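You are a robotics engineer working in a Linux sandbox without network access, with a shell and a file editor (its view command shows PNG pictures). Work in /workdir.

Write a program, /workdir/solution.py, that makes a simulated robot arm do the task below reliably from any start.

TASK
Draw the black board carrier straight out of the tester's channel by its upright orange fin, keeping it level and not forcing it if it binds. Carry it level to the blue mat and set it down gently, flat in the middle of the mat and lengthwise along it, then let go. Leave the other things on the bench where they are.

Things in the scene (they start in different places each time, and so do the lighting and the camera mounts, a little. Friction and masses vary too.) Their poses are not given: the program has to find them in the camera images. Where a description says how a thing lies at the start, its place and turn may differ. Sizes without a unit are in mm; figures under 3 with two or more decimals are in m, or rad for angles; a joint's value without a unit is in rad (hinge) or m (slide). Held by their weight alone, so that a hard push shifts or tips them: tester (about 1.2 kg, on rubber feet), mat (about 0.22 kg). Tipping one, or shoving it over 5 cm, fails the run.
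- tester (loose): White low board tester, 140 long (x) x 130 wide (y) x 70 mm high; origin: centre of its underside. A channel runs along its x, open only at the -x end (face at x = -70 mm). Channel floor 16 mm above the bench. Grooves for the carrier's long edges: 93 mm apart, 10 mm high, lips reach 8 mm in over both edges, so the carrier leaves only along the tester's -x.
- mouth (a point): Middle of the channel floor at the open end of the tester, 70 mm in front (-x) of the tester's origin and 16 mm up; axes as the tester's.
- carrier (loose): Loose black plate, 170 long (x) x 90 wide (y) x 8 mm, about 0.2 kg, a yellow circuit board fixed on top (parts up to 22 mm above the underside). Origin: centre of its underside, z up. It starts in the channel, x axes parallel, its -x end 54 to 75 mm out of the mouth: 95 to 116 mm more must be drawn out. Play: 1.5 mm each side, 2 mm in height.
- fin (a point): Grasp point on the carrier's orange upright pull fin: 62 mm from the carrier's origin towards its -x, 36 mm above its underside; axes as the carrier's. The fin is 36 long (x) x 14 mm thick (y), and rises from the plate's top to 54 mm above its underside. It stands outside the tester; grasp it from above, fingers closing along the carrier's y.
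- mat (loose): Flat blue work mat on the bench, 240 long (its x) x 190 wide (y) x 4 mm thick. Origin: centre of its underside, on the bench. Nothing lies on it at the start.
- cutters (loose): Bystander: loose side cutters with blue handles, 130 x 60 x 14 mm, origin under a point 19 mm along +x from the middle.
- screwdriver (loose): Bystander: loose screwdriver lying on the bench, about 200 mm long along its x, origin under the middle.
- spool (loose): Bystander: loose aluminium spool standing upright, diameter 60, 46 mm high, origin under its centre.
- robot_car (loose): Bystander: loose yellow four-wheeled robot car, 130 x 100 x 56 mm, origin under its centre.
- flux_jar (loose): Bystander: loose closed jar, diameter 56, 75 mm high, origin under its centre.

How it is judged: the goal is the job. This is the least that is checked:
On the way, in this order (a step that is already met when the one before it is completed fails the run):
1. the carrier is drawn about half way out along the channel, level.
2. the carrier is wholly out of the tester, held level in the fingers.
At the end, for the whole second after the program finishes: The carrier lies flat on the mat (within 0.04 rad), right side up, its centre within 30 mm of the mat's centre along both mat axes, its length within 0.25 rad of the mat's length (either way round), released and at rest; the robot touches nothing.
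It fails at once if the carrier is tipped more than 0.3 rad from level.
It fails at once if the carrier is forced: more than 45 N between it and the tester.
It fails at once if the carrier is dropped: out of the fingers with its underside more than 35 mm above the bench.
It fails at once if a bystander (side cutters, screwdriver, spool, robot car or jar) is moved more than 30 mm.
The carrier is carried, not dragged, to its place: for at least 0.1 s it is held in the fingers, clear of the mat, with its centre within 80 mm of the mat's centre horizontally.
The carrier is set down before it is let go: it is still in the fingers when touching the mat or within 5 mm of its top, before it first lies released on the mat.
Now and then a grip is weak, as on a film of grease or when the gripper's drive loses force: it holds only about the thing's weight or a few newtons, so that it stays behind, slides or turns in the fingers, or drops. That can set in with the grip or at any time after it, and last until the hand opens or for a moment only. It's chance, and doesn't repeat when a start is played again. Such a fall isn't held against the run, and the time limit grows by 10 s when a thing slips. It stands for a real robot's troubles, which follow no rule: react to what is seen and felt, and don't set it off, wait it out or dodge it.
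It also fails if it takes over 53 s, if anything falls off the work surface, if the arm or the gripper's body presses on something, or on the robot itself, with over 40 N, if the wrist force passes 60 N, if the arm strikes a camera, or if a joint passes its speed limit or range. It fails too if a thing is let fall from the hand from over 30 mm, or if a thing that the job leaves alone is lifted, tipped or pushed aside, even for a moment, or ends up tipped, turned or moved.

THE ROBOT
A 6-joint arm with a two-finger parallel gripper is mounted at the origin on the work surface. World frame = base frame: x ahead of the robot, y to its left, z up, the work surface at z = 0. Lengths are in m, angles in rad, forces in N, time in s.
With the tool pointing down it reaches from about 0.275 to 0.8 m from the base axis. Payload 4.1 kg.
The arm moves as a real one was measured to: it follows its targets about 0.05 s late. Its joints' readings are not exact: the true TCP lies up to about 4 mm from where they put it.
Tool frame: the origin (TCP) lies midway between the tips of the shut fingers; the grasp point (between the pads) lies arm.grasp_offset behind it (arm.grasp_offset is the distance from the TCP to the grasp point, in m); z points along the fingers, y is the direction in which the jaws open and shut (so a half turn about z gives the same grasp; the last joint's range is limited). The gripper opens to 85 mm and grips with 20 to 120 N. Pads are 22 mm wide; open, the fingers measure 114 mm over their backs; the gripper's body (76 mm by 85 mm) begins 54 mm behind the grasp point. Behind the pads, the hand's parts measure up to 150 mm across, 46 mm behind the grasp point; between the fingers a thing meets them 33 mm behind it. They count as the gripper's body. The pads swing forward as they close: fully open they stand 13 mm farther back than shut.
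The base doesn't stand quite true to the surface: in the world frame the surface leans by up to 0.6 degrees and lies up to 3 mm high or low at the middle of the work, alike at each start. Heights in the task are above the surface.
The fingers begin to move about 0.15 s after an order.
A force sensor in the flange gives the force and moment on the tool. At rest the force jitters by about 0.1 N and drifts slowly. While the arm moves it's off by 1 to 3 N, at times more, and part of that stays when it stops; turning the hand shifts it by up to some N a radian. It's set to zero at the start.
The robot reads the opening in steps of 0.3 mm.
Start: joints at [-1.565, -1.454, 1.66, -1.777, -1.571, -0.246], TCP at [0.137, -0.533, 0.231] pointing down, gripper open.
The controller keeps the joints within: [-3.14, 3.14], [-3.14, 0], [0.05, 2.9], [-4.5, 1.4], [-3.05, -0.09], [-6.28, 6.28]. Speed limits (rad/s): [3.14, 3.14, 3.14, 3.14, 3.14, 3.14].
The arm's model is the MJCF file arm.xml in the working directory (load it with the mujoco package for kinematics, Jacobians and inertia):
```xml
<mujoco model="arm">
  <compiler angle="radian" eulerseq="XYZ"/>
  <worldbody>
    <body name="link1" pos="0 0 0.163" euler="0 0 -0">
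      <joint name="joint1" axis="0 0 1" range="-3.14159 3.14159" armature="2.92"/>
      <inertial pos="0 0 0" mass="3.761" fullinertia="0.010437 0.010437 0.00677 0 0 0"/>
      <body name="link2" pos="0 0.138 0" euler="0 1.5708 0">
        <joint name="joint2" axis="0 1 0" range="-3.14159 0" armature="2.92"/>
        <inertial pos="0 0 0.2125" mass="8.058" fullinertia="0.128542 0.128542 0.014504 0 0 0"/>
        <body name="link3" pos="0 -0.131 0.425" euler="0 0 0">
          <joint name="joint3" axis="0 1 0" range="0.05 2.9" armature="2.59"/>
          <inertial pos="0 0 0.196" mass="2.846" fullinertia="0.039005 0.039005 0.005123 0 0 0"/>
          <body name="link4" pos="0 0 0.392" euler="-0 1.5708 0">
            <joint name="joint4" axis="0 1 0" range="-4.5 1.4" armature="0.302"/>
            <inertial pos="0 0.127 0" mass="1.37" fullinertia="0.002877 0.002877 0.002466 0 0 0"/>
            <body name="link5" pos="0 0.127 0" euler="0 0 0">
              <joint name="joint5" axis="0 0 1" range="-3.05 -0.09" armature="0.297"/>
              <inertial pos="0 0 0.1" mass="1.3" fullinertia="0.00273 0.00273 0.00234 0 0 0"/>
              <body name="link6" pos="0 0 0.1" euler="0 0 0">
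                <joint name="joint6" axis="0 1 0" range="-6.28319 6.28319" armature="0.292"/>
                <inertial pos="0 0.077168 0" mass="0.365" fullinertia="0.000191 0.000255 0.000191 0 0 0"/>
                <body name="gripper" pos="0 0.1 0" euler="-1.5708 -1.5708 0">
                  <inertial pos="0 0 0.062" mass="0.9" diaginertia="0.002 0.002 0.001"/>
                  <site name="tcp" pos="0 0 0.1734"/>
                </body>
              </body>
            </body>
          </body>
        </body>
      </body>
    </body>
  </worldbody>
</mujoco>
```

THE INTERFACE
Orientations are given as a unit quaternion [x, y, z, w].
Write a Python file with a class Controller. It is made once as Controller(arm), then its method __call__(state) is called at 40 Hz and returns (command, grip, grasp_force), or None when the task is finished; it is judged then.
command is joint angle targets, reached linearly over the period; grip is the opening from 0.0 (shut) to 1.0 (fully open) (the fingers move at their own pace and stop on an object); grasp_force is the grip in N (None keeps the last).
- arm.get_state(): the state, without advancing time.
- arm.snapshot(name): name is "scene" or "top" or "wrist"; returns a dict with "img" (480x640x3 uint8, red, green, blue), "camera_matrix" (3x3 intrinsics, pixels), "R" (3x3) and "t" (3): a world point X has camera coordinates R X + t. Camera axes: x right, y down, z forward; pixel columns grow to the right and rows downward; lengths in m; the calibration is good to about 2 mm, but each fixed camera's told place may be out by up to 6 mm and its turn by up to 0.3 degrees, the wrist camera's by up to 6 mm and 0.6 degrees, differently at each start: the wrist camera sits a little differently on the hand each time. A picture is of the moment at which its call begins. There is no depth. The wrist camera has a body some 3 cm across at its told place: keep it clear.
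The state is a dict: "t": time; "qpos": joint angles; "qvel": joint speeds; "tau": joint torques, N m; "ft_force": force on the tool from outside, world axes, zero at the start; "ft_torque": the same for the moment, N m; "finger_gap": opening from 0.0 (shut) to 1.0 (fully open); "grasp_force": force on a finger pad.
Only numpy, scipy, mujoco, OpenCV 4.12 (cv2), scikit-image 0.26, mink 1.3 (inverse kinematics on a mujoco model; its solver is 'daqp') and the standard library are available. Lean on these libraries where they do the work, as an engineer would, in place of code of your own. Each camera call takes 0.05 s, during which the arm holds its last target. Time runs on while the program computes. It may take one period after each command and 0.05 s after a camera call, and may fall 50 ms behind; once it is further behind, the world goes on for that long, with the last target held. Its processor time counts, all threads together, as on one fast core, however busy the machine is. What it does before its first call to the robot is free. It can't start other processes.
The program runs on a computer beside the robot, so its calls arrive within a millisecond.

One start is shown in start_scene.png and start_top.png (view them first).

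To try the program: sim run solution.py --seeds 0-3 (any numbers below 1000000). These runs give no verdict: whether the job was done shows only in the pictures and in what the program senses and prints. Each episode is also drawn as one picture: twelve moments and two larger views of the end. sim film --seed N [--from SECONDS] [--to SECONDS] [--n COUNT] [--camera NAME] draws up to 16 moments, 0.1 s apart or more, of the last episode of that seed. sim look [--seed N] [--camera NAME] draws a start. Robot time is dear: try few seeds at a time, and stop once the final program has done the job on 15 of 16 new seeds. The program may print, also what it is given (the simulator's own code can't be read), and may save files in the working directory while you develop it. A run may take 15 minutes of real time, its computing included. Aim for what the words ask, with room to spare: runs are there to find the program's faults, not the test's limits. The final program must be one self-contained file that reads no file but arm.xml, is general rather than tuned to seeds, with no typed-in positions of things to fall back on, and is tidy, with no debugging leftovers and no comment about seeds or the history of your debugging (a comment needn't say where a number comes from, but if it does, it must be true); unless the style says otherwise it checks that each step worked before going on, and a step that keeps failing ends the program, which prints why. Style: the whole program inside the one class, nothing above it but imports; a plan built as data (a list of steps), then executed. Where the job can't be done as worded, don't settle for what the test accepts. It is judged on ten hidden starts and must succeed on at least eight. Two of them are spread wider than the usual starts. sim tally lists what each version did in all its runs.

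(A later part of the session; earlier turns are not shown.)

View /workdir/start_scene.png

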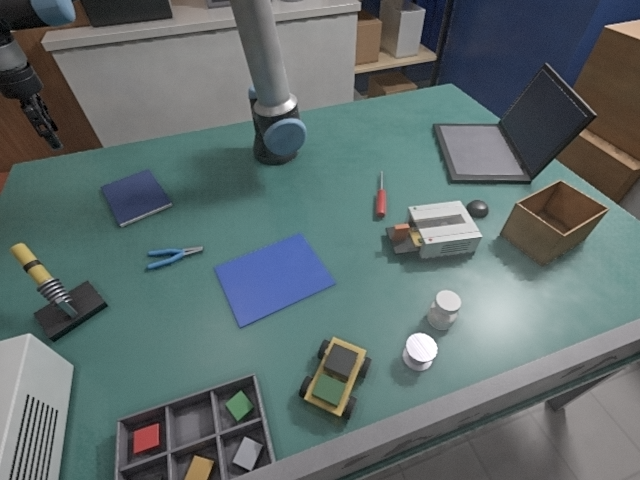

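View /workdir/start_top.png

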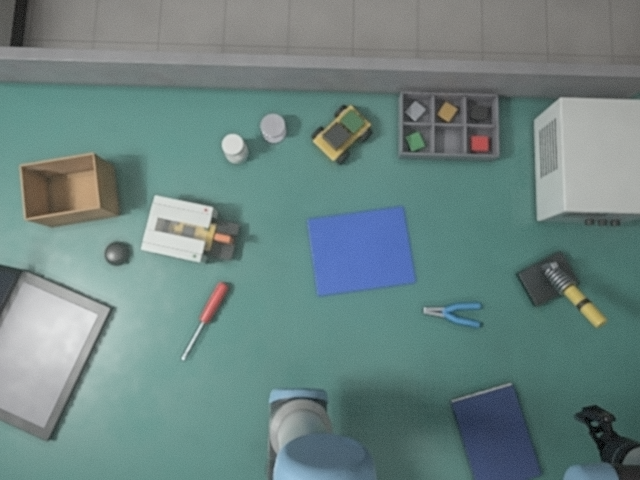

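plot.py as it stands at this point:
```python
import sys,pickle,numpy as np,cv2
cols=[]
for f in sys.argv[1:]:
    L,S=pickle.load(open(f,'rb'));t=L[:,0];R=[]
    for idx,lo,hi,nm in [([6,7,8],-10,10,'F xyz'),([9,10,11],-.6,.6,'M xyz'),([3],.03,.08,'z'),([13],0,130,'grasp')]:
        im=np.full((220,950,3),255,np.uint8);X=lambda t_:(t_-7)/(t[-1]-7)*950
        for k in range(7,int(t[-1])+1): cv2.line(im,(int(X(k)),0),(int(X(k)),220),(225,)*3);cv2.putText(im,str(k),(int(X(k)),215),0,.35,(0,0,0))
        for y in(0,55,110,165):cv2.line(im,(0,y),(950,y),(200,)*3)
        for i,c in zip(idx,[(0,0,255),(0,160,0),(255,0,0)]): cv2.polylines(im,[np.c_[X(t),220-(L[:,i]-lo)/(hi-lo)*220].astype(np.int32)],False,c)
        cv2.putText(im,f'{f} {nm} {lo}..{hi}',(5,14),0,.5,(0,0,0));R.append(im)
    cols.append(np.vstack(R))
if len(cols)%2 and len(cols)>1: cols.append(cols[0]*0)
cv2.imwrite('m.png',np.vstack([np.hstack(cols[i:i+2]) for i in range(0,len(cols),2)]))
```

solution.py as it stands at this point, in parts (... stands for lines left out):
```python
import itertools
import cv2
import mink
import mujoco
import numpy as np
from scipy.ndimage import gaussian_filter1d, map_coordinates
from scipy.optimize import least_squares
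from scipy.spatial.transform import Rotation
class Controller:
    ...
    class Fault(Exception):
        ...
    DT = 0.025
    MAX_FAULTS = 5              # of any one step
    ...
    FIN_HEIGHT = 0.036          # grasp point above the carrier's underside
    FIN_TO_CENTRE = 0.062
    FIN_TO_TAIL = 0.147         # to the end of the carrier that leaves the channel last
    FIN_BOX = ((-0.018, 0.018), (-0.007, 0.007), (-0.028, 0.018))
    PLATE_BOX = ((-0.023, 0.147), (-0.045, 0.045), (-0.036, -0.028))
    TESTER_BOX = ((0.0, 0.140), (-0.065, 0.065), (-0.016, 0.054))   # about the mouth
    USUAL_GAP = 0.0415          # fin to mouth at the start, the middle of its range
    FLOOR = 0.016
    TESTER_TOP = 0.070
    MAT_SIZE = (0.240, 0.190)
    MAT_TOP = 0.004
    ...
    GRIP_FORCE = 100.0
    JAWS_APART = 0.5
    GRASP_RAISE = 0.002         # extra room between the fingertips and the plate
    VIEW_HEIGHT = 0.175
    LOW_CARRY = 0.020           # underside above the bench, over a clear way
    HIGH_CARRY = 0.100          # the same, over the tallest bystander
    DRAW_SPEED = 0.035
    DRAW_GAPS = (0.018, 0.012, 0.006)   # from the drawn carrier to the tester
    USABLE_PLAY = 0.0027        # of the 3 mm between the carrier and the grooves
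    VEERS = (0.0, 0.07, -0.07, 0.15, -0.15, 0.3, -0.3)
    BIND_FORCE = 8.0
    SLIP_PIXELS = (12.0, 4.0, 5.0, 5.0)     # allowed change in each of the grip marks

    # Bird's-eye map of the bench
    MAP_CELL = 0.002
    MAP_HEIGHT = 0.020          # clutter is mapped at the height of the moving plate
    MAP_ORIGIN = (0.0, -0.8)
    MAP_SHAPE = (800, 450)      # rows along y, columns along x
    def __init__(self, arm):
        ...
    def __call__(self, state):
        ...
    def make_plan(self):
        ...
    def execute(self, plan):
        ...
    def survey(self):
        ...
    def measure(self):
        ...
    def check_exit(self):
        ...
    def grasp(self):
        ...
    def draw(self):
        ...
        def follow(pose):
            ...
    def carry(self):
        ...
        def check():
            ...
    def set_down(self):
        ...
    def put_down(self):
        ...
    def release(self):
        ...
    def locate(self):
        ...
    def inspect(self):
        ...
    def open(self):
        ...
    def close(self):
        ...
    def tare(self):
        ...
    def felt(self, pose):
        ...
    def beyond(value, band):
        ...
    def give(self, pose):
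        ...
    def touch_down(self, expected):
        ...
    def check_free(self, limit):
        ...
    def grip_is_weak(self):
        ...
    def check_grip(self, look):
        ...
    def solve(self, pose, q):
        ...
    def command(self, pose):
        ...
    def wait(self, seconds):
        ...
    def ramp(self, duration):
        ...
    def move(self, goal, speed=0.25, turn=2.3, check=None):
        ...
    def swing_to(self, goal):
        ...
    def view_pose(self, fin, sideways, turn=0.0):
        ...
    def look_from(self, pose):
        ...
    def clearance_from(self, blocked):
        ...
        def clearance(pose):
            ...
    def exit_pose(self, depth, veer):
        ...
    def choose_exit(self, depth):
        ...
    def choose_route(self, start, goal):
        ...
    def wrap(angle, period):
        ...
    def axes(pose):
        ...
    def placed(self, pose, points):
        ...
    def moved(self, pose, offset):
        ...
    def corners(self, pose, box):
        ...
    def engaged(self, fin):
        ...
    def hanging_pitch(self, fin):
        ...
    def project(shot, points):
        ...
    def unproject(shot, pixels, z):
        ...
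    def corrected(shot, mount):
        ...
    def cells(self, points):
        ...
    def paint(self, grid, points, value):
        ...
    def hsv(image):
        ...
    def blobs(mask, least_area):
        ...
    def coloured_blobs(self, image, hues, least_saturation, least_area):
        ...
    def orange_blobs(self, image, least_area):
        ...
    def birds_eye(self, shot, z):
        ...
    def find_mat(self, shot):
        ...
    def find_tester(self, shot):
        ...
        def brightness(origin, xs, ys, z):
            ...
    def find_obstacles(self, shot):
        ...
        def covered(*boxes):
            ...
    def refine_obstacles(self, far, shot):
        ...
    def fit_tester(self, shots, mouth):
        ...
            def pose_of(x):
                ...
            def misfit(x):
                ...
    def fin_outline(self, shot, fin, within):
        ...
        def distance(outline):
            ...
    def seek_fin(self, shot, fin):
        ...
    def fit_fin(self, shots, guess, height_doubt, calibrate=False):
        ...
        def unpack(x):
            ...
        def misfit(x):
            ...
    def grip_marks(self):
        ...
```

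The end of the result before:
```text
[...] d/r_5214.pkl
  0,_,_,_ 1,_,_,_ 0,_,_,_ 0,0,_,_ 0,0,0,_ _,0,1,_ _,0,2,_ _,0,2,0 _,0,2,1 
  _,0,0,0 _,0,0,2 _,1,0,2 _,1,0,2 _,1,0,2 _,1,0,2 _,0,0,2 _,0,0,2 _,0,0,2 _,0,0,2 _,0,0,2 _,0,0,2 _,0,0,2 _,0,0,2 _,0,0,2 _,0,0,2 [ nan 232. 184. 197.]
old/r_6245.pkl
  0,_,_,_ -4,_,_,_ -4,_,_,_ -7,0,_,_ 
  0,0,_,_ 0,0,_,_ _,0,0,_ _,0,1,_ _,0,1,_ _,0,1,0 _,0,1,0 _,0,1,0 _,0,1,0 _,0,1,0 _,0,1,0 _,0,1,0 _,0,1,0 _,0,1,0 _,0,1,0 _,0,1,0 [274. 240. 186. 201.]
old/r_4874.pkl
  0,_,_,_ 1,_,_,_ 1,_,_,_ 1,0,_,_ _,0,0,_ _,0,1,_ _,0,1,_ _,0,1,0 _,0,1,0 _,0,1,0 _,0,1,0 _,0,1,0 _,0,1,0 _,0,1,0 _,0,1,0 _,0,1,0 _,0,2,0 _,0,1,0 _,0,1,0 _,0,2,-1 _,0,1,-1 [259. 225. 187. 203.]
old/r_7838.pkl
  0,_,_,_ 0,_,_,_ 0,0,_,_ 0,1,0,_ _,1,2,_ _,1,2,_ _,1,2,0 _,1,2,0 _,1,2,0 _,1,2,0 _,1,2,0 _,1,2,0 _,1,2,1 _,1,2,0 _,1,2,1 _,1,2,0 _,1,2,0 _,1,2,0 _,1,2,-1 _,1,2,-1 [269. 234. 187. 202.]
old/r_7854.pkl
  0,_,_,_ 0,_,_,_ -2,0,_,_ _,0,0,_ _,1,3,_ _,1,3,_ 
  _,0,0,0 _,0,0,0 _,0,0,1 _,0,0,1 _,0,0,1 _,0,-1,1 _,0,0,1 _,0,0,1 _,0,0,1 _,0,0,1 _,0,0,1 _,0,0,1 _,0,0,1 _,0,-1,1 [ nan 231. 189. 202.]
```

```bash
cd /workdir; sed -i 's/(12.0, 4.0, 5.0, 5.0)/(12.0, 4.0, 7.0, 6.0)/' solution.py; mv d/r_* old; cat solution.py tail.py inject.py > dev2.py; sim run dev2.py --seeds 1 | cut -c1-900; python plot.py d/r_*.pkl; cat solution.py
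```

```text
seed 1: ran (40.75 s)
  peaks (forces smoothed over 0.04 s; joint_speed as a share of its limit): {'wrist_N': 11.28, 'joint_speed': 0.71}
  printed:
    0.0 survey None None
    0.1 measure [0.48   0.225  0.052  1.7205 0.    ] [0.4712 0.2655 0.016  1.7205 0.    ]
    mode 1
    exit 0.10278494353450163 (0.0, -0.018, np.float32(0.030238183))
    6.4 check_exit [0.4852 0.2115 0.0527 1.7256 0.    ] [0.4779 0.2551 0.0167 1.7256 0.    ]
    6.5 grasp [0.4852 0.2115 0.0527 1.7256 0.    ] [0.4779 0.2551 0.0167 1.7256 0.    ]
    exit 0.10278494353450163 (0.0, -0.018, np.float32(0.030238183))
    9.9 draw [0.4852 0.2115 0.0527 1.7256 0.    ] [0.4779 0.2551 0.0167 1.7256 0.    ]
    9.9 s: draw failed: the grip has lost its force
    9.9 put_down [0.4852 0.2115 0.0527 1.7256 0.    ] [0.4779 0.2551 0.0167 1.7256 0.    ]
    10.1 release [0.4852 0.2115 0.0528 1.7256 0.    ] [0.4779 0.2551 0.0167 1.7256 0.    ]
    11.3 locate [0.4852 0.2115 0.0528 1.7256 0.    ] [0.4779 0.2551 0.0167 1.7256 0.    ]
    13.5 grasp [ 0.4858  0.2119  0.0536  1.7371 -0.    ] [0.4779 0.2551 0.0167 1.7256 0.    ]
    exit 0.10309458902532485 (0.0, -0.018, np.float32(0.030241441))
    16.9 draw [ 0.4858  0.2119  0.0536  1.7371 -0.    ] [0.4779 0.2551 0.0167 1.7256 0.    ]
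    route 1 0.02
    21.8 carry [ 0.4858  0.2119  0.0536  1.7371 -0.    ] [0.4779 0.2551 0.0167 1.7256 0.    ]
    inject 25.475 0.14781035919438396
    25.6 s: carry failed: the grip has lost its force
    25.6 put_down [ 0.4858  0.2119  0.0536  1.7371 -0.    ] [0.4779 0.2551 0.0167 1.7256 0.    ]
    26.2 release [ 0.4959 -0.1819  0.0558  1.6375  0.    ] [0.4779 0.2551 0.0167 1.7256 0.    ]
    27.5 locate [ 0.4959 -0.1819  0.0558  1.6375  0.    ] [0.4779 0.2551 0.0167 1.7256 0.    ]
    29.7 grasp [ 0.4965 -0.1793  0.0424  1.6596  0.    ] [0.4779 0.2551 0.0167 1.7256 0.    ]
    route 1 0.02
    33.2 carry [ 0.4965 -0.1793  0.0424  1.6596  0.    ] [0.4779 0.2551 0.0167 1.7256 0.    ]
    35.7 set_down [ 0.4965 -0.1793  0.0424  1.6596  0.    ] [0.4779 0.2551 0.0167 1.7256 0.    ]
    37.1 release [ 4.9240e-01 -3.1290e-01  4.4900e-02  1.5955e+00 -2.0000e-04] [0.4779 0.2551 0.0167 1.7256 0.    ]
    38.4 inspect [ 4.9240e-01 -3.1290e-01  4.4900e-02  1.5955e+00 -2.0000e-04] [0.4779 0.2551 0.0167 1.7256 0.    ]
    Offset from the middle of the mat: -1 mm along, 1 mm across, 0.00 rad
    39.4 s: done, the carrier lies on the mat
    d/r_9739.pkl bench 0.0007176436091621066 [-0.00531266  0.00144585 -0.00091431 -0.00315131  0.00508183 -0.00429372]
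    fin 9.9:273,nan,nan,nan 16.9:272,nan,nan,nan 17.8:272,nan,nan,nan 18.2:272,236,nan,nan 18.6:272,236,186,nan 19.1:nan,237,187,nan 19.6:nan,237,187,nan 20.0:nan,237,187,202 20.4:nan,237,187,202 20.9:nan,237,187,202 21.4:nan,237,187,202 21.8:nan,237,187,202 22.2:nan,237,187,202 22.6:nan,237,187,202 23.1:nan,237,187,202 23.6:nan,237,187,202 24.0:nan,237,187,202 24.4:nan,237,187,202 24.9:nan,237,187,202 25.4:nan,237,187,202 33.2:nan,240,184,197 33.6:nan,240,184,197 34.0:nan,240,184,197 34.5:nan,240,184,197 35.0:nan,240,184,197 35.4:nan,240,184,197 35.7:nan,240,184,197
seed 1 drawn, picture: /workdir/pics/film_17_1.png
1 run
import itertools

import cv2
import mink
import mujoco
import numpy as np
from scipy.ndimage import gaussian_filter1d, map_coordinates
from scipy.optimize import least_squares
from scipy.spatial.transform import Rotation


class Controller:
    """Draws the board carrier out of the tester and lays it on the mat.

    A pose is [x, y, z, yaw, pitch]. The hand's pose is that of its grasp point and
    the carrier's that of the fin's grasp point, so the two agree while it is held.
    Steps are generators that yield once per control period and raise Fault on failure.
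    """

    class Fault(Exception):
        """A step did not have the effect it should have had."""

    DT = 0.025
    MAX_FAULTS = 5              # of any one step

    # Sizes of the things, m
    FIN_HEIGHT = 0.036          # grasp point above the carrier's underside
    FIN_TO_CENTRE = 0.062
    FIN_TO_TAIL = 0.147         # to the end of the carrier that leaves the channel last
    FIN_BOX = ((-0.018, 0.018), (-0.007, 0.007), (-0.028, 0.018))
    PLATE_BOX = ((-0.023, 0.147), (-0.045, 0.045), (-0.036, -0.028))
    TESTER_BOX = ((0.0, 0.140), (-0.065, 0.065), (-0.016, 0.054))   # about the mouth
    USUAL_GAP = 0.0415          # fin to mouth at the start, the middle of its range
    FLOOR = 0.016
    TESTER_TOP = 0.070
    MAT_SIZE = (0.240, 0.190)
    MAT_TOP = 0.004

    # Handling
    GRIP_FORCE = 100.0
    JAWS_APART = 0.5
    GRASP_RAISE = 0.002         # extra room between the fingertips and the plate
    VIEW_HEIGHT = 0.175
    LOW_CARRY = 0.020           # underside above the bench, over a clear way
    HIGH_CARRY = 0.100          # the same, over the tallest bystander
    DRAW_SPEED = 0.035
    DRAW_GAPS = (0.018, 0.012, 0.006)   # from the drawn carrier to the tester
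    USABLE_PLAY = 0.0027        # of the 3 mm between the carrier and the grooves
    VEERS = (0.0, 0.07, -0.07, 0.15, -0.15, 0.3, -0.3)
    BIND_FORCE = 8.0
    SLIP_PIXELS = (12.0, 4.0, 7.0, 6.0)     # allowed change in each of the grip marks

    # Bird's-eye map of the bench
    MAP_CELL = 0.002
    MAP_HEIGHT = 0.020          # clutter is mapped at the height of the moving plate
    MAP_ORIGIN = (0.0, -0.8)
    MAP_SHAPE = (800, 450)      # rows along y, columns along x

    def __init__(self, arm):
        cv2.setNumThreads(1)
        self.arm = arm
        self.ik = mink.Configuration(mujoco.MjModel.from_xml_path("arm.xml"))
        self.ik_task = mink.FrameTask("tcp", "site", position_cost=1.0, orientation_cost=1.0)
        self.state = self.q = self.hand = None
        self.grip = 1.0
        self.fixed_cameras = itertools.cycle(["top", "scene"])
        self.wrench = np.zeros(6)
        self.wrench_zero = np.zeros(6)
        self.mount = None       # correction to the wrist camera's told place and turn
        self.bench = 0.0        # height of the bench as the arm sees it
        self.carrier = self.mouth = self.mat = self.obstacles = None
        self.marks = None       # while the carrier is gripped: its grip marks as first seen
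        self.script = self.execute(self.make_plan())

    def __call__(self, state):
        self.state = state
        self.wrench += 0.4 * (np.r_[state["ft_force"], state["ft_torque"]] - self.wrench)
        if self.q is None:
            self.q = np.array(state["qpos"])
        try:
            next(self.script)
        except StopIteration:
            return None
        return self.q, self.grip, self.GRIP_FORCE

    # ------------------------------------------------------------------ plan

    def make_plan(self):
        """Each step, the steps that make things safe if it fails, and where to resume."""
        start_over = [self.put_down, self.release, self.locate]
        return [
            dict(step=self.survey, recover=[], resume=self.survey),
            dict(step=self.measure, recover=[], resume=self.measure),
            dict(step=self.check_exit, recover=[], resume=self.measure),
            dict(step=self.grasp, recover=[self.release, self.locate], resume=self.grasp),
            dict(step=self.draw, recover=start_over, resume=self.grasp),
            dict(step=self.carry, recover=start_over, resume=self.grasp),
            dict(step=self.set_down, recover=start_over, resume=self.grasp),
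            dict(step=self.release, recover=[], resume=self.release),
            dict(step=self.inspect, recover=[self.locate], resume=self.grasp),
        ]

    def execute(self, plan):
        steps = [entry["step"] for entry in plan]
        queue, faults = list(plan), {}
        while queue:
            entry = queue.pop(0)
            name = entry["step"].__name__
            try:
                yield from entry["step"]()
            except self.Fault as fault:
                faults[name] = faults.get(name, 0) + 1
                print(f"{self.state['t']:.1f} s: {name} failed: {fault}")
                if faults[name] >= self.MAX_FAULTS:
                    print(f"Giving up: {name} keeps failing: {fault}")
                    if self.marks is not None:
                        yield from self.put_down()
                        yield from self.open()
                    return
                if "resume" in entry:
                    queue = [dict(step=step) for step in entry["recover"]]
                    queue += plan[steps.index(entry["resume"]):]
                else:
                    queue.insert(0, entry)
        print(f"{self.state['t']:.1f} s: done, the carrier lies on the mat")

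    # ----------------------------------------------------------------- steps

    def survey(self):
        """Find the mat, the tester, the fin and the clutter; a retry uses the other camera."""
        yield from self.wait(0.1)
        shot = self.arm.snapshot(next(self.fixed_cameras))
        self.mat = self.find_mat(shot)
        self.carrier, self.mouth = self.find_tester(shot)
        self.obstacles = self.find_obstacles(shot)

    def measure(self):
        """Measure fin and tester closely; opposite views also calibrate the wrist camera."""
        rough = np.r_[self.carrier[:2], self.FLOOR + self.FIN_HEIGHT, self.carrier[3:]]
        half_turn = -np.copysign(np.pi, rough[3])
        first = self.moved(self.view_pose(rough, 0.0, half_turn), [0.04, 0, 0])
        if self.hand is None:
            yield from self.swing_to(first)
        shots = []
        for pose in first, self.view_pose(rough, 0.04), self.view_pose(rough, -0.04):
            shots.append((yield from self.look_from(pose)))
        fin, mount, _ = self.fit_fin(shots, rough, 0.003, calibrate=True)
        shift = fin[:2] - rough[:2]
        mouth = self.fit_tester([self.corrected(shot, mount) for shot in shots[1:]],
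                                np.r_[self.mouth[:2] + shift, fin[2] - self.FIN_HEIGHT, self.mouth[3:]])
        depth, aside, _ = (mouth[:3] - fin[:3]) @ self.axes(mouth)
        if abs(depth - self.USUAL_GAP) > 0.025 or abs(aside) > 0.006:
            raise self.Fault("the fin and the channel, as seen, do not belong together")
        self.carrier, self.mouth, self.mount = np.r_[fin[:3], mouth[3:]], mouth, mount
        self.bench = mouth[2] - self.FLOOR
        # The fixed camera's error at the fin applies to the rest of its picture too.
        self.mat[:2] += shift
        far = cv2.warpAffine(self.obstacles, np.c_[np.eye(2), shift / self.MAP_CELL],
                             self.MAP_SHAPE[::-1], flags=cv2.INTER_NEAREST)
        self.obstacles = self.refine_obstacles(far, self.corrected(shots[0], mount))

    def check_exit(self):
        """Make sure that the carrier can come out without shoving anything."""
        room = self.choose_exit(self.engaged(self.carrier))[2]
        if room < -0.004:
            raise self.Fault(f"a thing stands {-room * 1000:.0f} mm into the carrier's only way out")
        yield

    def grasp(self):
        """Come down over the fin and close on it."""
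        self.grip = self.JAWS_APART
        target = self.moved(self.carrier, [0, 0, self.GRASP_RAISE])
        yield from self.move(self.moved(target, [0, 0, 0.045]))
        yield from self.tare()
        yield from self.move(target, speed=0.06, check=lambda: self.check_free(8.0))
        yield from self.tare()
        yield from self.close()
        if self.grip_is_weak():
            print(f"{self.state['t']:.1f} s: the grip is weak, taking hold again")
            yield from self.open()
            yield from self.close()
        gap = self.state["finger_gap"] * 0.085
        if not 0.010 < gap < 0.018:
            raise self.Fault(f"the fingers closed to {gap * 1000:.0f} mm, not on the fin")
        self.check_grip(look=False)
        self.marks = self.grip_marks()

    def draw(self):
        """Pull along the channel, giving way to side forces and easing off if it binds."""
        depth = self.engaged(self.hand)
        if depth < -0.003:
            return
        veer, end, _ = self.choose_exit(depth)
        given = np.zeros(5)

        def follow(pose):
            given[:] += self.give(self.hand) * self.DT
            self.command(pose + given)

        start, change = self.hand, self.exit_pose(depth, veer) - self.hand
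        for progress in self.ramp(0.3 + 70 * np.linalg.norm(change[:3])):
            self.check_grip(look=False)
            self.check_free(15.0)
            follow(start + progress * change)
            yield
        speed, binds, ticks = 0.0, 0, itertools.count(1)
        while depth > end + 0.0003:
            self.check_grip(look=next(ticks) % 16 == 0)
            force = np.linalg.norm(self.felt(self.hand)[0])
            if force > self.BIND_FORCE:
                binds += 1
                if binds > 3:
                    raise self.Fault(f"the carrier binds with {force:.0f} N")
                speed = 0.0
                for back in np.r_[np.full(10, 0.006), np.zeros(18)]:    # go back a little and settle
                    depth += back * self.DT
                    follow(self.exit_pose(depth, veer))
                    yield
            top_speed = self.DRAW_SPEED / (1 + binds / 2 + 4 * abs(veer))
            speed = min(speed + 0.08 * self.DT, top_speed, np.sqrt(0.16 * (depth - end)))
            depth -= speed * self.DT
            follow(self.exit_pose(depth, veer))
            yield
        yield from self.wait(0.15)
        self.check_grip(look=True)

    def carry(self):
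        """Carry it level to above the middle of the mat, low if the way is clear."""
        yaw = self.hand[3] + self.wrap(self.mat[3] - self.hand[3], np.pi)
        goal = self.moved(np.r_[self.mat[:3], yaw, 0.0], [-self.FIN_TO_CENTRE, 0, 0])
        route, height = self.choose_route(self.hand, goal)
        z = self.bench + height + self.FIN_HEIGHT + self.GRASP_RAISE
        ticks, start_yaw = itertools.count(1), self.hand[3]

        def check():
            self.check_grip(look=next(ticks) % 16 == 0)
            self.check_free(10.0 + 5.0 * abs(self.hand[3] - start_yaw))   # turning shifts the reading

        for pose in [self.hand.copy()] + route:
            yield from self.move(np.r_[pose[:2], z, pose[3], 0.0], speed=0.12, turn=0.6, check=check)
        yield from self.wait(0.15)
        self.check_grip(look=True)

    def set_down(self):
        """Lower it until the mat is felt to bear it."""
        expected = self.bench + self.MAT_TOP + self.FIN_HEIGHT + self.GRASP_RAISE
        if not (yield from self.touch_down(expected)):
            raise self.Fault("the mat was not felt")

    def put_down(self):
        """After trouble: lower the carrier where it is, unless the channel still bears it."""
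        yield from self.wait(0.1)
        if self.engaged(self.hand) < 0 and self.state["finger_gap"] > 0.1:
            yield from self.touch_down(self.bench + self.FIN_HEIGHT + self.GRASP_RAISE)

    def release(self):
        """Open the fingers and rise clear of the fin."""
< truncated lines 295-505 >
...    for veer, gap in itertools.product(self.VEERS, self.DRAW_GAPS):
            end = -gap - self.PLATE_BOX[1][1] * abs(veer)
            room = min(clearance(self.exit_pose(d, veer)) for d in np.linspace(depth, end, 24)[1:])
            if room > 0.007:
                return veer, end, room
            options.append((veer, end, room))
        most = max(room for _, _, room in options)
        return next(option for option in options if option[2] > most - 0.001)

    def choose_route(self, start, goal):
        """Waypoints and height: low along a clear way if there is one, else over everything."""
        blocked = self.obstacles.copy()
        self.paint(blocked, self.corners(self.mouth, self.TESTER_BOX), 1)
        clearance = self.clearance_from(blocked)
        needed = min(0.012, clearance(start), clearance(goal)) - self.MAP_CELL
        detours = sorted(itertools.product((0.0, -0.05, 0.05), (0.0, -0.04, 0.04, -0.08, 0.08)),
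                         key=np.linalg.norm)
        for detour in detours:
            via = self.moved((start + goal) / 2, [*detour, 0])
            path = np.r_[np.linspace(start, via, 12), np.linspace(via, goal, 12)]
            if all(clearance(pose) > max(needed, 0.0) for pose in path[1:]):
                return ([via, goal] if any(detour) else [goal]), self.LOW_CARRY
        return [goal], self.HIGH_CARRY

    # -------------------------------------------------------------- geometry

    @staticmethod
    def wrap(angle, period):
        return (angle + period / 2) % period - period / 2

    @staticmethod
    def axes(pose):
        return Rotation.from_euler("ZY", pose[3:]).as_matrix()

    def placed(self, pose, points):
        return pose[:3] + np.asarray(points) @ self.axes(pose).T

    def moved(self, pose, offset):
        return np.r_[self.placed(pose, offset), pose[3:]]

    def corners(self, pose, box):
        return self.placed(pose, list(itertools.product(*box)))

    def engaged(self, fin):
        """How far the carrier's tail is inside the mouth (negative: outside)."""
        tail = self.placed(fin, [self.FIN_TO_TAIL, 0, 0])
        depth, aside, _ = (tail - self.mouth[:3]) @ self.axes(self.mouth)
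        return depth if abs(aside) < 0.02 else -np.inf

    def hanging_pitch(self, fin):
        """Tilt of a loose carrier that rests on the mouth's edge while its front has sunk."""
        sunk = max(self.mouth[2] + self.FIN_HEIGHT - fin[2], 0.0)
        return -np.arctan2(sunk, np.linalg.norm(fin[:2] - self.mouth[:2]))

    @staticmethod
    def project(shot, points):
        pixels = (points @ shot["R"].T + shot["t"]) @ shot["camera_matrix"].T
        return pixels[..., :2] / pixels[..., 2:]

    @staticmethod
    def unproject(shot, pixels, z):
        """Points at height z that are seen at the given pixels."""
        pixels = np.atleast_2d(pixels)
        eye = -shot["t"] @ shot["R"]
        rays = np.c_[pixels, np.ones(len(pixels))] @ np.linalg.inv(shot["camera_matrix"]).T @ shot["R"]
        return eye + rays * (z - eye[2]) / rays[:, 2:]

    @staticmethod
    def corrected(shot, mount):
        turn = Rotation.from_rotvec(mount[3:]).as_matrix()
        return dict(shot, R=turn @ shot["R"], t=turn @ shot["t"] + mount[:3])

    def cells(self, points):
        return (points[:, :2] - self.MAP_ORIGIN) / self.MAP_CELL

    def paint(self, grid, points, value):
        cv2.fillConvexPoly(grid, cv2.convexHull(self.cells(points).round().astype(np.int32)), value)

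    # --------------------------------------------------------- fixed cameras

    @staticmethod
    def hsv(image):
        return cv2.cvtColor(cv2.GaussianBlur(image, (3, 3), 0), cv2.COLOR_RGB2HSV)

    @staticmethod
    def blobs(mask, least_area):
        outlines, _ = cv2.findContours(mask, cv2.RETR_EXTERNAL, cv2.CHAIN_APPROX_NONE)
        return [outline[:, 0] for outline in outlines if cv2.contourArea(outline) >= least_area]

    def coloured_blobs(self, image, hues, least_saturation, least_area):
        hsv = self.hsv(image)
        chroma = cv2.multiply(hsv[..., 1], hsv[..., 2], scale=1 / 255)     # dull reflections have little
        mask = cv2.inRange(hsv, (hues[0], least_saturation, 0), (hues[1], 255, 255))
        mask &= cv2.inRange(chroma, 33, 255)
        return self.blobs(cv2.morphologyEx(mask, cv2.MORPH_OPEN, np.ones((3, 3), np.uint8)), least_area)

    def orange_blobs(self, image, least_area):
        return self.coloured_blobs(image, (3, 14), 75, least_area)

    def birds_eye(self, shot, z):
        """A picture as an HSV map of the level plane at height z; black where it shows nothing."""
        origin = shot["R"] @ np.r_[self.MAP_ORIGIN, z] + shot["t"]
        to_plane = np.c_[shot["R"][:, :2] * self.MAP_CELL, origin]
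        return self.hsv(cv2.warpPerspective(
            shot["img"], shot["camera_matrix"] @ to_plane, self.MAP_SHAPE[::-1],
            flags=cv2.INTER_LINEAR | cv2.WARP_INVERSE_MAP))

    def find_mat(self, shot):
        """The blue rectangle that has the mat's size."""
        bench_map = self.birds_eye(shot, self.MAT_TOP)
        found = []
        for saturation in 70, 35, 100:
            mask = cv2.inRange(bench_map, (103, saturation, 50), (128, 255, 255))
            mask = cv2.morphologyEx(mask, cv2.MORPH_OPEN, np.ones((9, 9), np.uint8))
            for outline in self.blobs(mask, 5000):
                centre, size, degrees = cv2.minAreaRect(outline)
                misfit = np.abs(np.sort(size)[::-1] * self.MAP_CELL - self.MAT_SIZE).max()
                yaw = np.radians(degrees if size[0] > size[1] else degrees + 90)
                place = np.array(centre) * self.MAP_CELL + self.MAP_ORIGIN
                found.append((misfit, np.r_[place, self.MAT_TOP, yaw, 0.0]))
        misfit, mat = min(found, key=lambda item: item[0], default=(np.inf, None))
        if misfit > 0.02:
            raise self.Fault("no blue thing of the mat's size is seen")
        return mat

    def find_tester(self, shot):
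        """Rough poses of fin and mouth: an orange spot on a dark plate before a white box."""
        red = cv2.GaussianBlur(shot["img"][..., 0], (3, 3), 0).astype(float)
        yaws = np.radians(np.arange(-180, 180, 3))
        turns = Rotation.from_euler("z", yaws[:, None]).as_matrix()

        def brightness(origin, xs, ys, z):
            points = np.array(list(itertools.product(xs, np.r_[ys, np.negative(ys)], [z])))
            pixels = self.project(shot, origin + points @ turns.transpose(0, 2, 1))
            return map_coordinates(red, [pixels[..., 1], pixels[..., 0]], order=1)

        xs = self.USUAL_GAP + np.linspace(0.015, 0.125, 8)
        fin_middle = self.FLOOR + self.FIN_HEIGHT + np.mean(self.FIN_BOX[2])
        best = (0.0, None)
        for outline in self.orange_blobs(shot["img"], 30):
            if cv2.contourArea(outline) > 400:
                continue
            spot = self.unproject(shot, outline.mean(axis=0), fin_middle)[0] * [1, 1, 0]
            plate = brightness(spot, (-0.01, 0.0, 0.01), (0.025, 0.035), self.FLOOR + 0.008).mean(axis=1)
            top = np.percentile(brightness(spot, xs, (0.028, 0.042, 0.057), self.TESTER_TOP), 20, axis=1)
            beside = brightness(spot, xs, (0.075,), self.TESTER_TOP).mean(axis=1)
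            score = top - (plate + beside) / 2
            if score.max() > best[0]:
                best = (score.max(), np.r_[spot, yaws[score.argmax()], 0.0])
        score, fin = best
        if score < 40:
            raise self.Fault("the tester and the orange fin are not seen")
        mouth = self.fit_tester([shot], self.moved(fin, [self.USUAL_GAP, 0, self.FLOOR]))
        fin[2], fin[3] = self.FLOOR + self.FIN_HEIGHT, mouth[3]
        return fin, mouth

    def find_obstacles(self, shot):
        """Map of whatever is not bench, mat, tester or carrier."""
        def covered(*boxes):
            grid = np.zeros(self.MAP_SHAPE, np.uint8)
            for pose, box in boxes:
                pixels = self.project(shot, self.corners(pose, box))
                self.paint(grid, self.unproject(shot, pixels, self.MAP_HEIGHT), 1)
            return cv2.dilate(grid, np.ones((9, 9), np.uint8)) > 0

        view = self.birds_eye(shot, self.MAP_HEIGHT)
        mat_box = [(-size / 2, size / 2) for size in self.MAT_SIZE] + [(0.0,)]
        green = cv2.inRange(view, (60, 25, 25), (97, 255, 255)) > 0
        blue = cv2.inRange(view, (97, 40, 40), (128, 255, 255)) > 0
        clear = green | (blue & covered((self.mat, mat_box))) | covered(
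            (self.mouth, self.TESTER_BOX), (self.carrier, self.PLATE_BOX), (self.carrier, self.FIN_BOX))
        return cv2.morphologyEx((~clear).astype(np.uint8), cv2.MORPH_OPEN, np.ones((3, 3), np.uint8))

    # ---------------------------------------------------------- wrist camera

    def refine_obstacles(self, far, shot):
        """Sharpen the map with a close view; glare, which moves with the viewpoint, drops out."""
        shot = dict(shot, img=shot["img"][:290])    # above the fingers
        seen = self.birds_eye(dict(shot, img=np.full_like(shot["img"], 255)), self.MAP_HEIGHT)[..., 2] == 255
        near = self.find_obstacles(shot) & cv2.dilate(far, np.ones((7, 7), np.uint8))
        return np.where(seen, near, far)

    def fit_tester(self, shots, mouth):
        """Refine the mouth's pose on the edges of the tester's white top."""
        top = self.TESTER_BOX[2][1]
        marks = [(x, s * 0.065, top, 0, s, 0) for s in (-1, 1) for x in np.linspace(0.01, 0.13, 25)]
        marks += [(x, s * y, top, out, 0, 0) for x, out in ((0.0, -1), (0.14, 1))
                  for s in (-1, 1) for y in np.linspace(0.025, 0.06, 8)]
        points, normals = np.hsplit(np.array(marks), 2)
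        for reach in 0.018, 0.005:
            offsets = np.linspace(-reach, reach, 61)
            probes = self.placed(mouth, points[:, None] + offsets[:, None] * normals[:, None])
            edges, rows = [], []
            for shot in shots:
                pixels = self.project(shot, probes)
                profile = map_coordinates(shot["img"][..., 0].astype(float),
                                          [pixels[..., 1], pixels[..., 0]], order=1, cval=np.nan)
                fall = -gaussian_filter1d(profile, 1.5, axis=1, order=1)
                seen = np.flatnonzero(np.isfinite(fall).all(axis=1) & (profile[:, 0] > profile[:, -1] + 20))
                edges.append(probes[seen, fall[seen].argmax(axis=1)])
                rows.append(seen)
            edges, rows = np.concatenate(edges), np.concatenate(rows)
            if len(rows) < 25:
                raise self.Fault("the tester's edges are not seen")

            def pose_of(x):
                return np.r_[x[:2], mouth[2], x[2], 0.0]

            def misfit(x):
                local = (edges - pose_of(x)[:3]) @ self.axes(pose_of(x))
                return 1000 * (np.sum((local - points[rows]) * normals[rows], axis=1) - x[3])

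            fit = least_squares(misfit, np.r_[mouth[[0, 1, 3]], 0.0], loss="soft_l1", f_scale=0.4)
            mouth = pose_of(fit.x)
        if np.median(np.abs(fit.fun)) > 2.0:
            raise self.Fault("the tester's outline does not fit")
        return mouth

    def fin_outline(self, shot, fin, within):
        """Outline of the orange blob nearest to the expected fin."""
        def distance(outline):
            return np.linalg.norm(self.unproject(shot, outline.mean(axis=0), fin[2])[0] - fin[:3])

        outlines = [outline for outline in self.orange_blobs(shot["img"], 500)
                    if cv2.contourArea(outline) < 12000 and distance(outline) < within]
        if not outlines:
            raise self.Fault("the fin is not seen")
        return min(outlines, key=distance)

    def seek_fin(self, shot, fin):
        """Shift the expected pose to where the fin is seen."""
        pixel = self.fin_outline(shot, fin, 0.15).mean(axis=0)
        return np.r_[self.unproject(self.corrected(shot, self.mount), pixel, fin[2])[0], fin[3:]]

    def fit_fin(self, shots, guess, height_doubt, calibrate=False):
        """Fit the fin's silhouette in the wrist pictures; returns pose, camera mount and misfit."""
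        outlines = [self.fin_outline(shot, guess, 0.05)[::3] for shot in shots]
        mount_doubt = np.array([0.004, 0.004, 0.004, 0.006, 0.006, 0.02])

        def unpack(x):
            return np.r_[x[:4], guess[4]], (x[5:] if calibrate else self.mount)

        def misfit(x):
            pose, mount = unpack(x)
            box, parts = self.corners(pose, self.FIN_BOX), []
            for shot, outline in zip(shots, outlines):
                pixels = self.project(self.corrected(shot, mount), box)
                hull = pixels[cv2.convexHull(pixels.astype(np.float32), returnPoints=False)[:, 0]]
                sides = np.roll(hull, -1, axis=0) - hull
                normals = sides[:, ::-1] * [1, -1] / np.linalg.norm(sides, axis=1, keepdims=True)
                parts.append((outline @ normals.T - np.sum(hull * normals, axis=1)).max(axis=1) - x[4])
            priors = np.r_[(x[2] - guess[2]) / height_doubt, mount / mount_doubt if calibrate else []]
            # Neighbouring outline pixels err together, so the priors count several times.
            return np.concatenate(parts + [priors] * 8)

        start = np.r_[guess[:4], 0.0, np.zeros(6 if calibrate else 0)]
        fit = least_squares(misfit, start, loss="soft_l1", x_scale="jac", ftol=1e-5, max_nfev=40)
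        if np.median(np.abs(fit.fun)) > 2.0 or abs(fit.x[4]) > 4.0:
            raise self.Fault("the fin's outline does not fit")
        return *unpack(fit.x), fit.cost

    def grip_marks(self):
        """Pixel measures that stay fixed while the carrier sits still in the hand.

        They are the rows of the fin's base and of the yellow board's near edge, and the
        board's width near and far, which shrinks as it sinks or tips. The board's are NaN
        while the tester hides them; the fin's, upset by shadow, serves only until then.
        """
        shot, depth = self.arm.snapshot("wrist"), self.engaged(self.hand)
        marks = np.full(4, np.nan)
        if depth > 0.065:
            marks[0] = np.percentile(self.fin_outline(shot, self.hand, 0.04)[:, 1], 3)
        if depth < 0.085:
            spot = self.project(shot, self.placed(self.hand, [0.04, 0, -0.028]))
            board = max(self.coloured_blobs(shot["img"], (16, 35), 35, 1500), default=None,
                        key=lambda outline: cv2.pointPolygonTest(outline, tuple(spot), True))
            if board is None:
                raise self.Fault("the carrier's board is not seen under the hand")
            marks[1] = np.percentile(board[:, 1], 90)
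            for index, rows_up, visible in (2, 30, depth < 0.070), (3, 150, depth < 0.030):
                if visible:
                    columns = board[np.abs(board[:, 1] - marks[1] + rows_up) < 6, 0]
                    marks[index] = np.ptp(columns) if len(columns) else 0.0
        return marks
```

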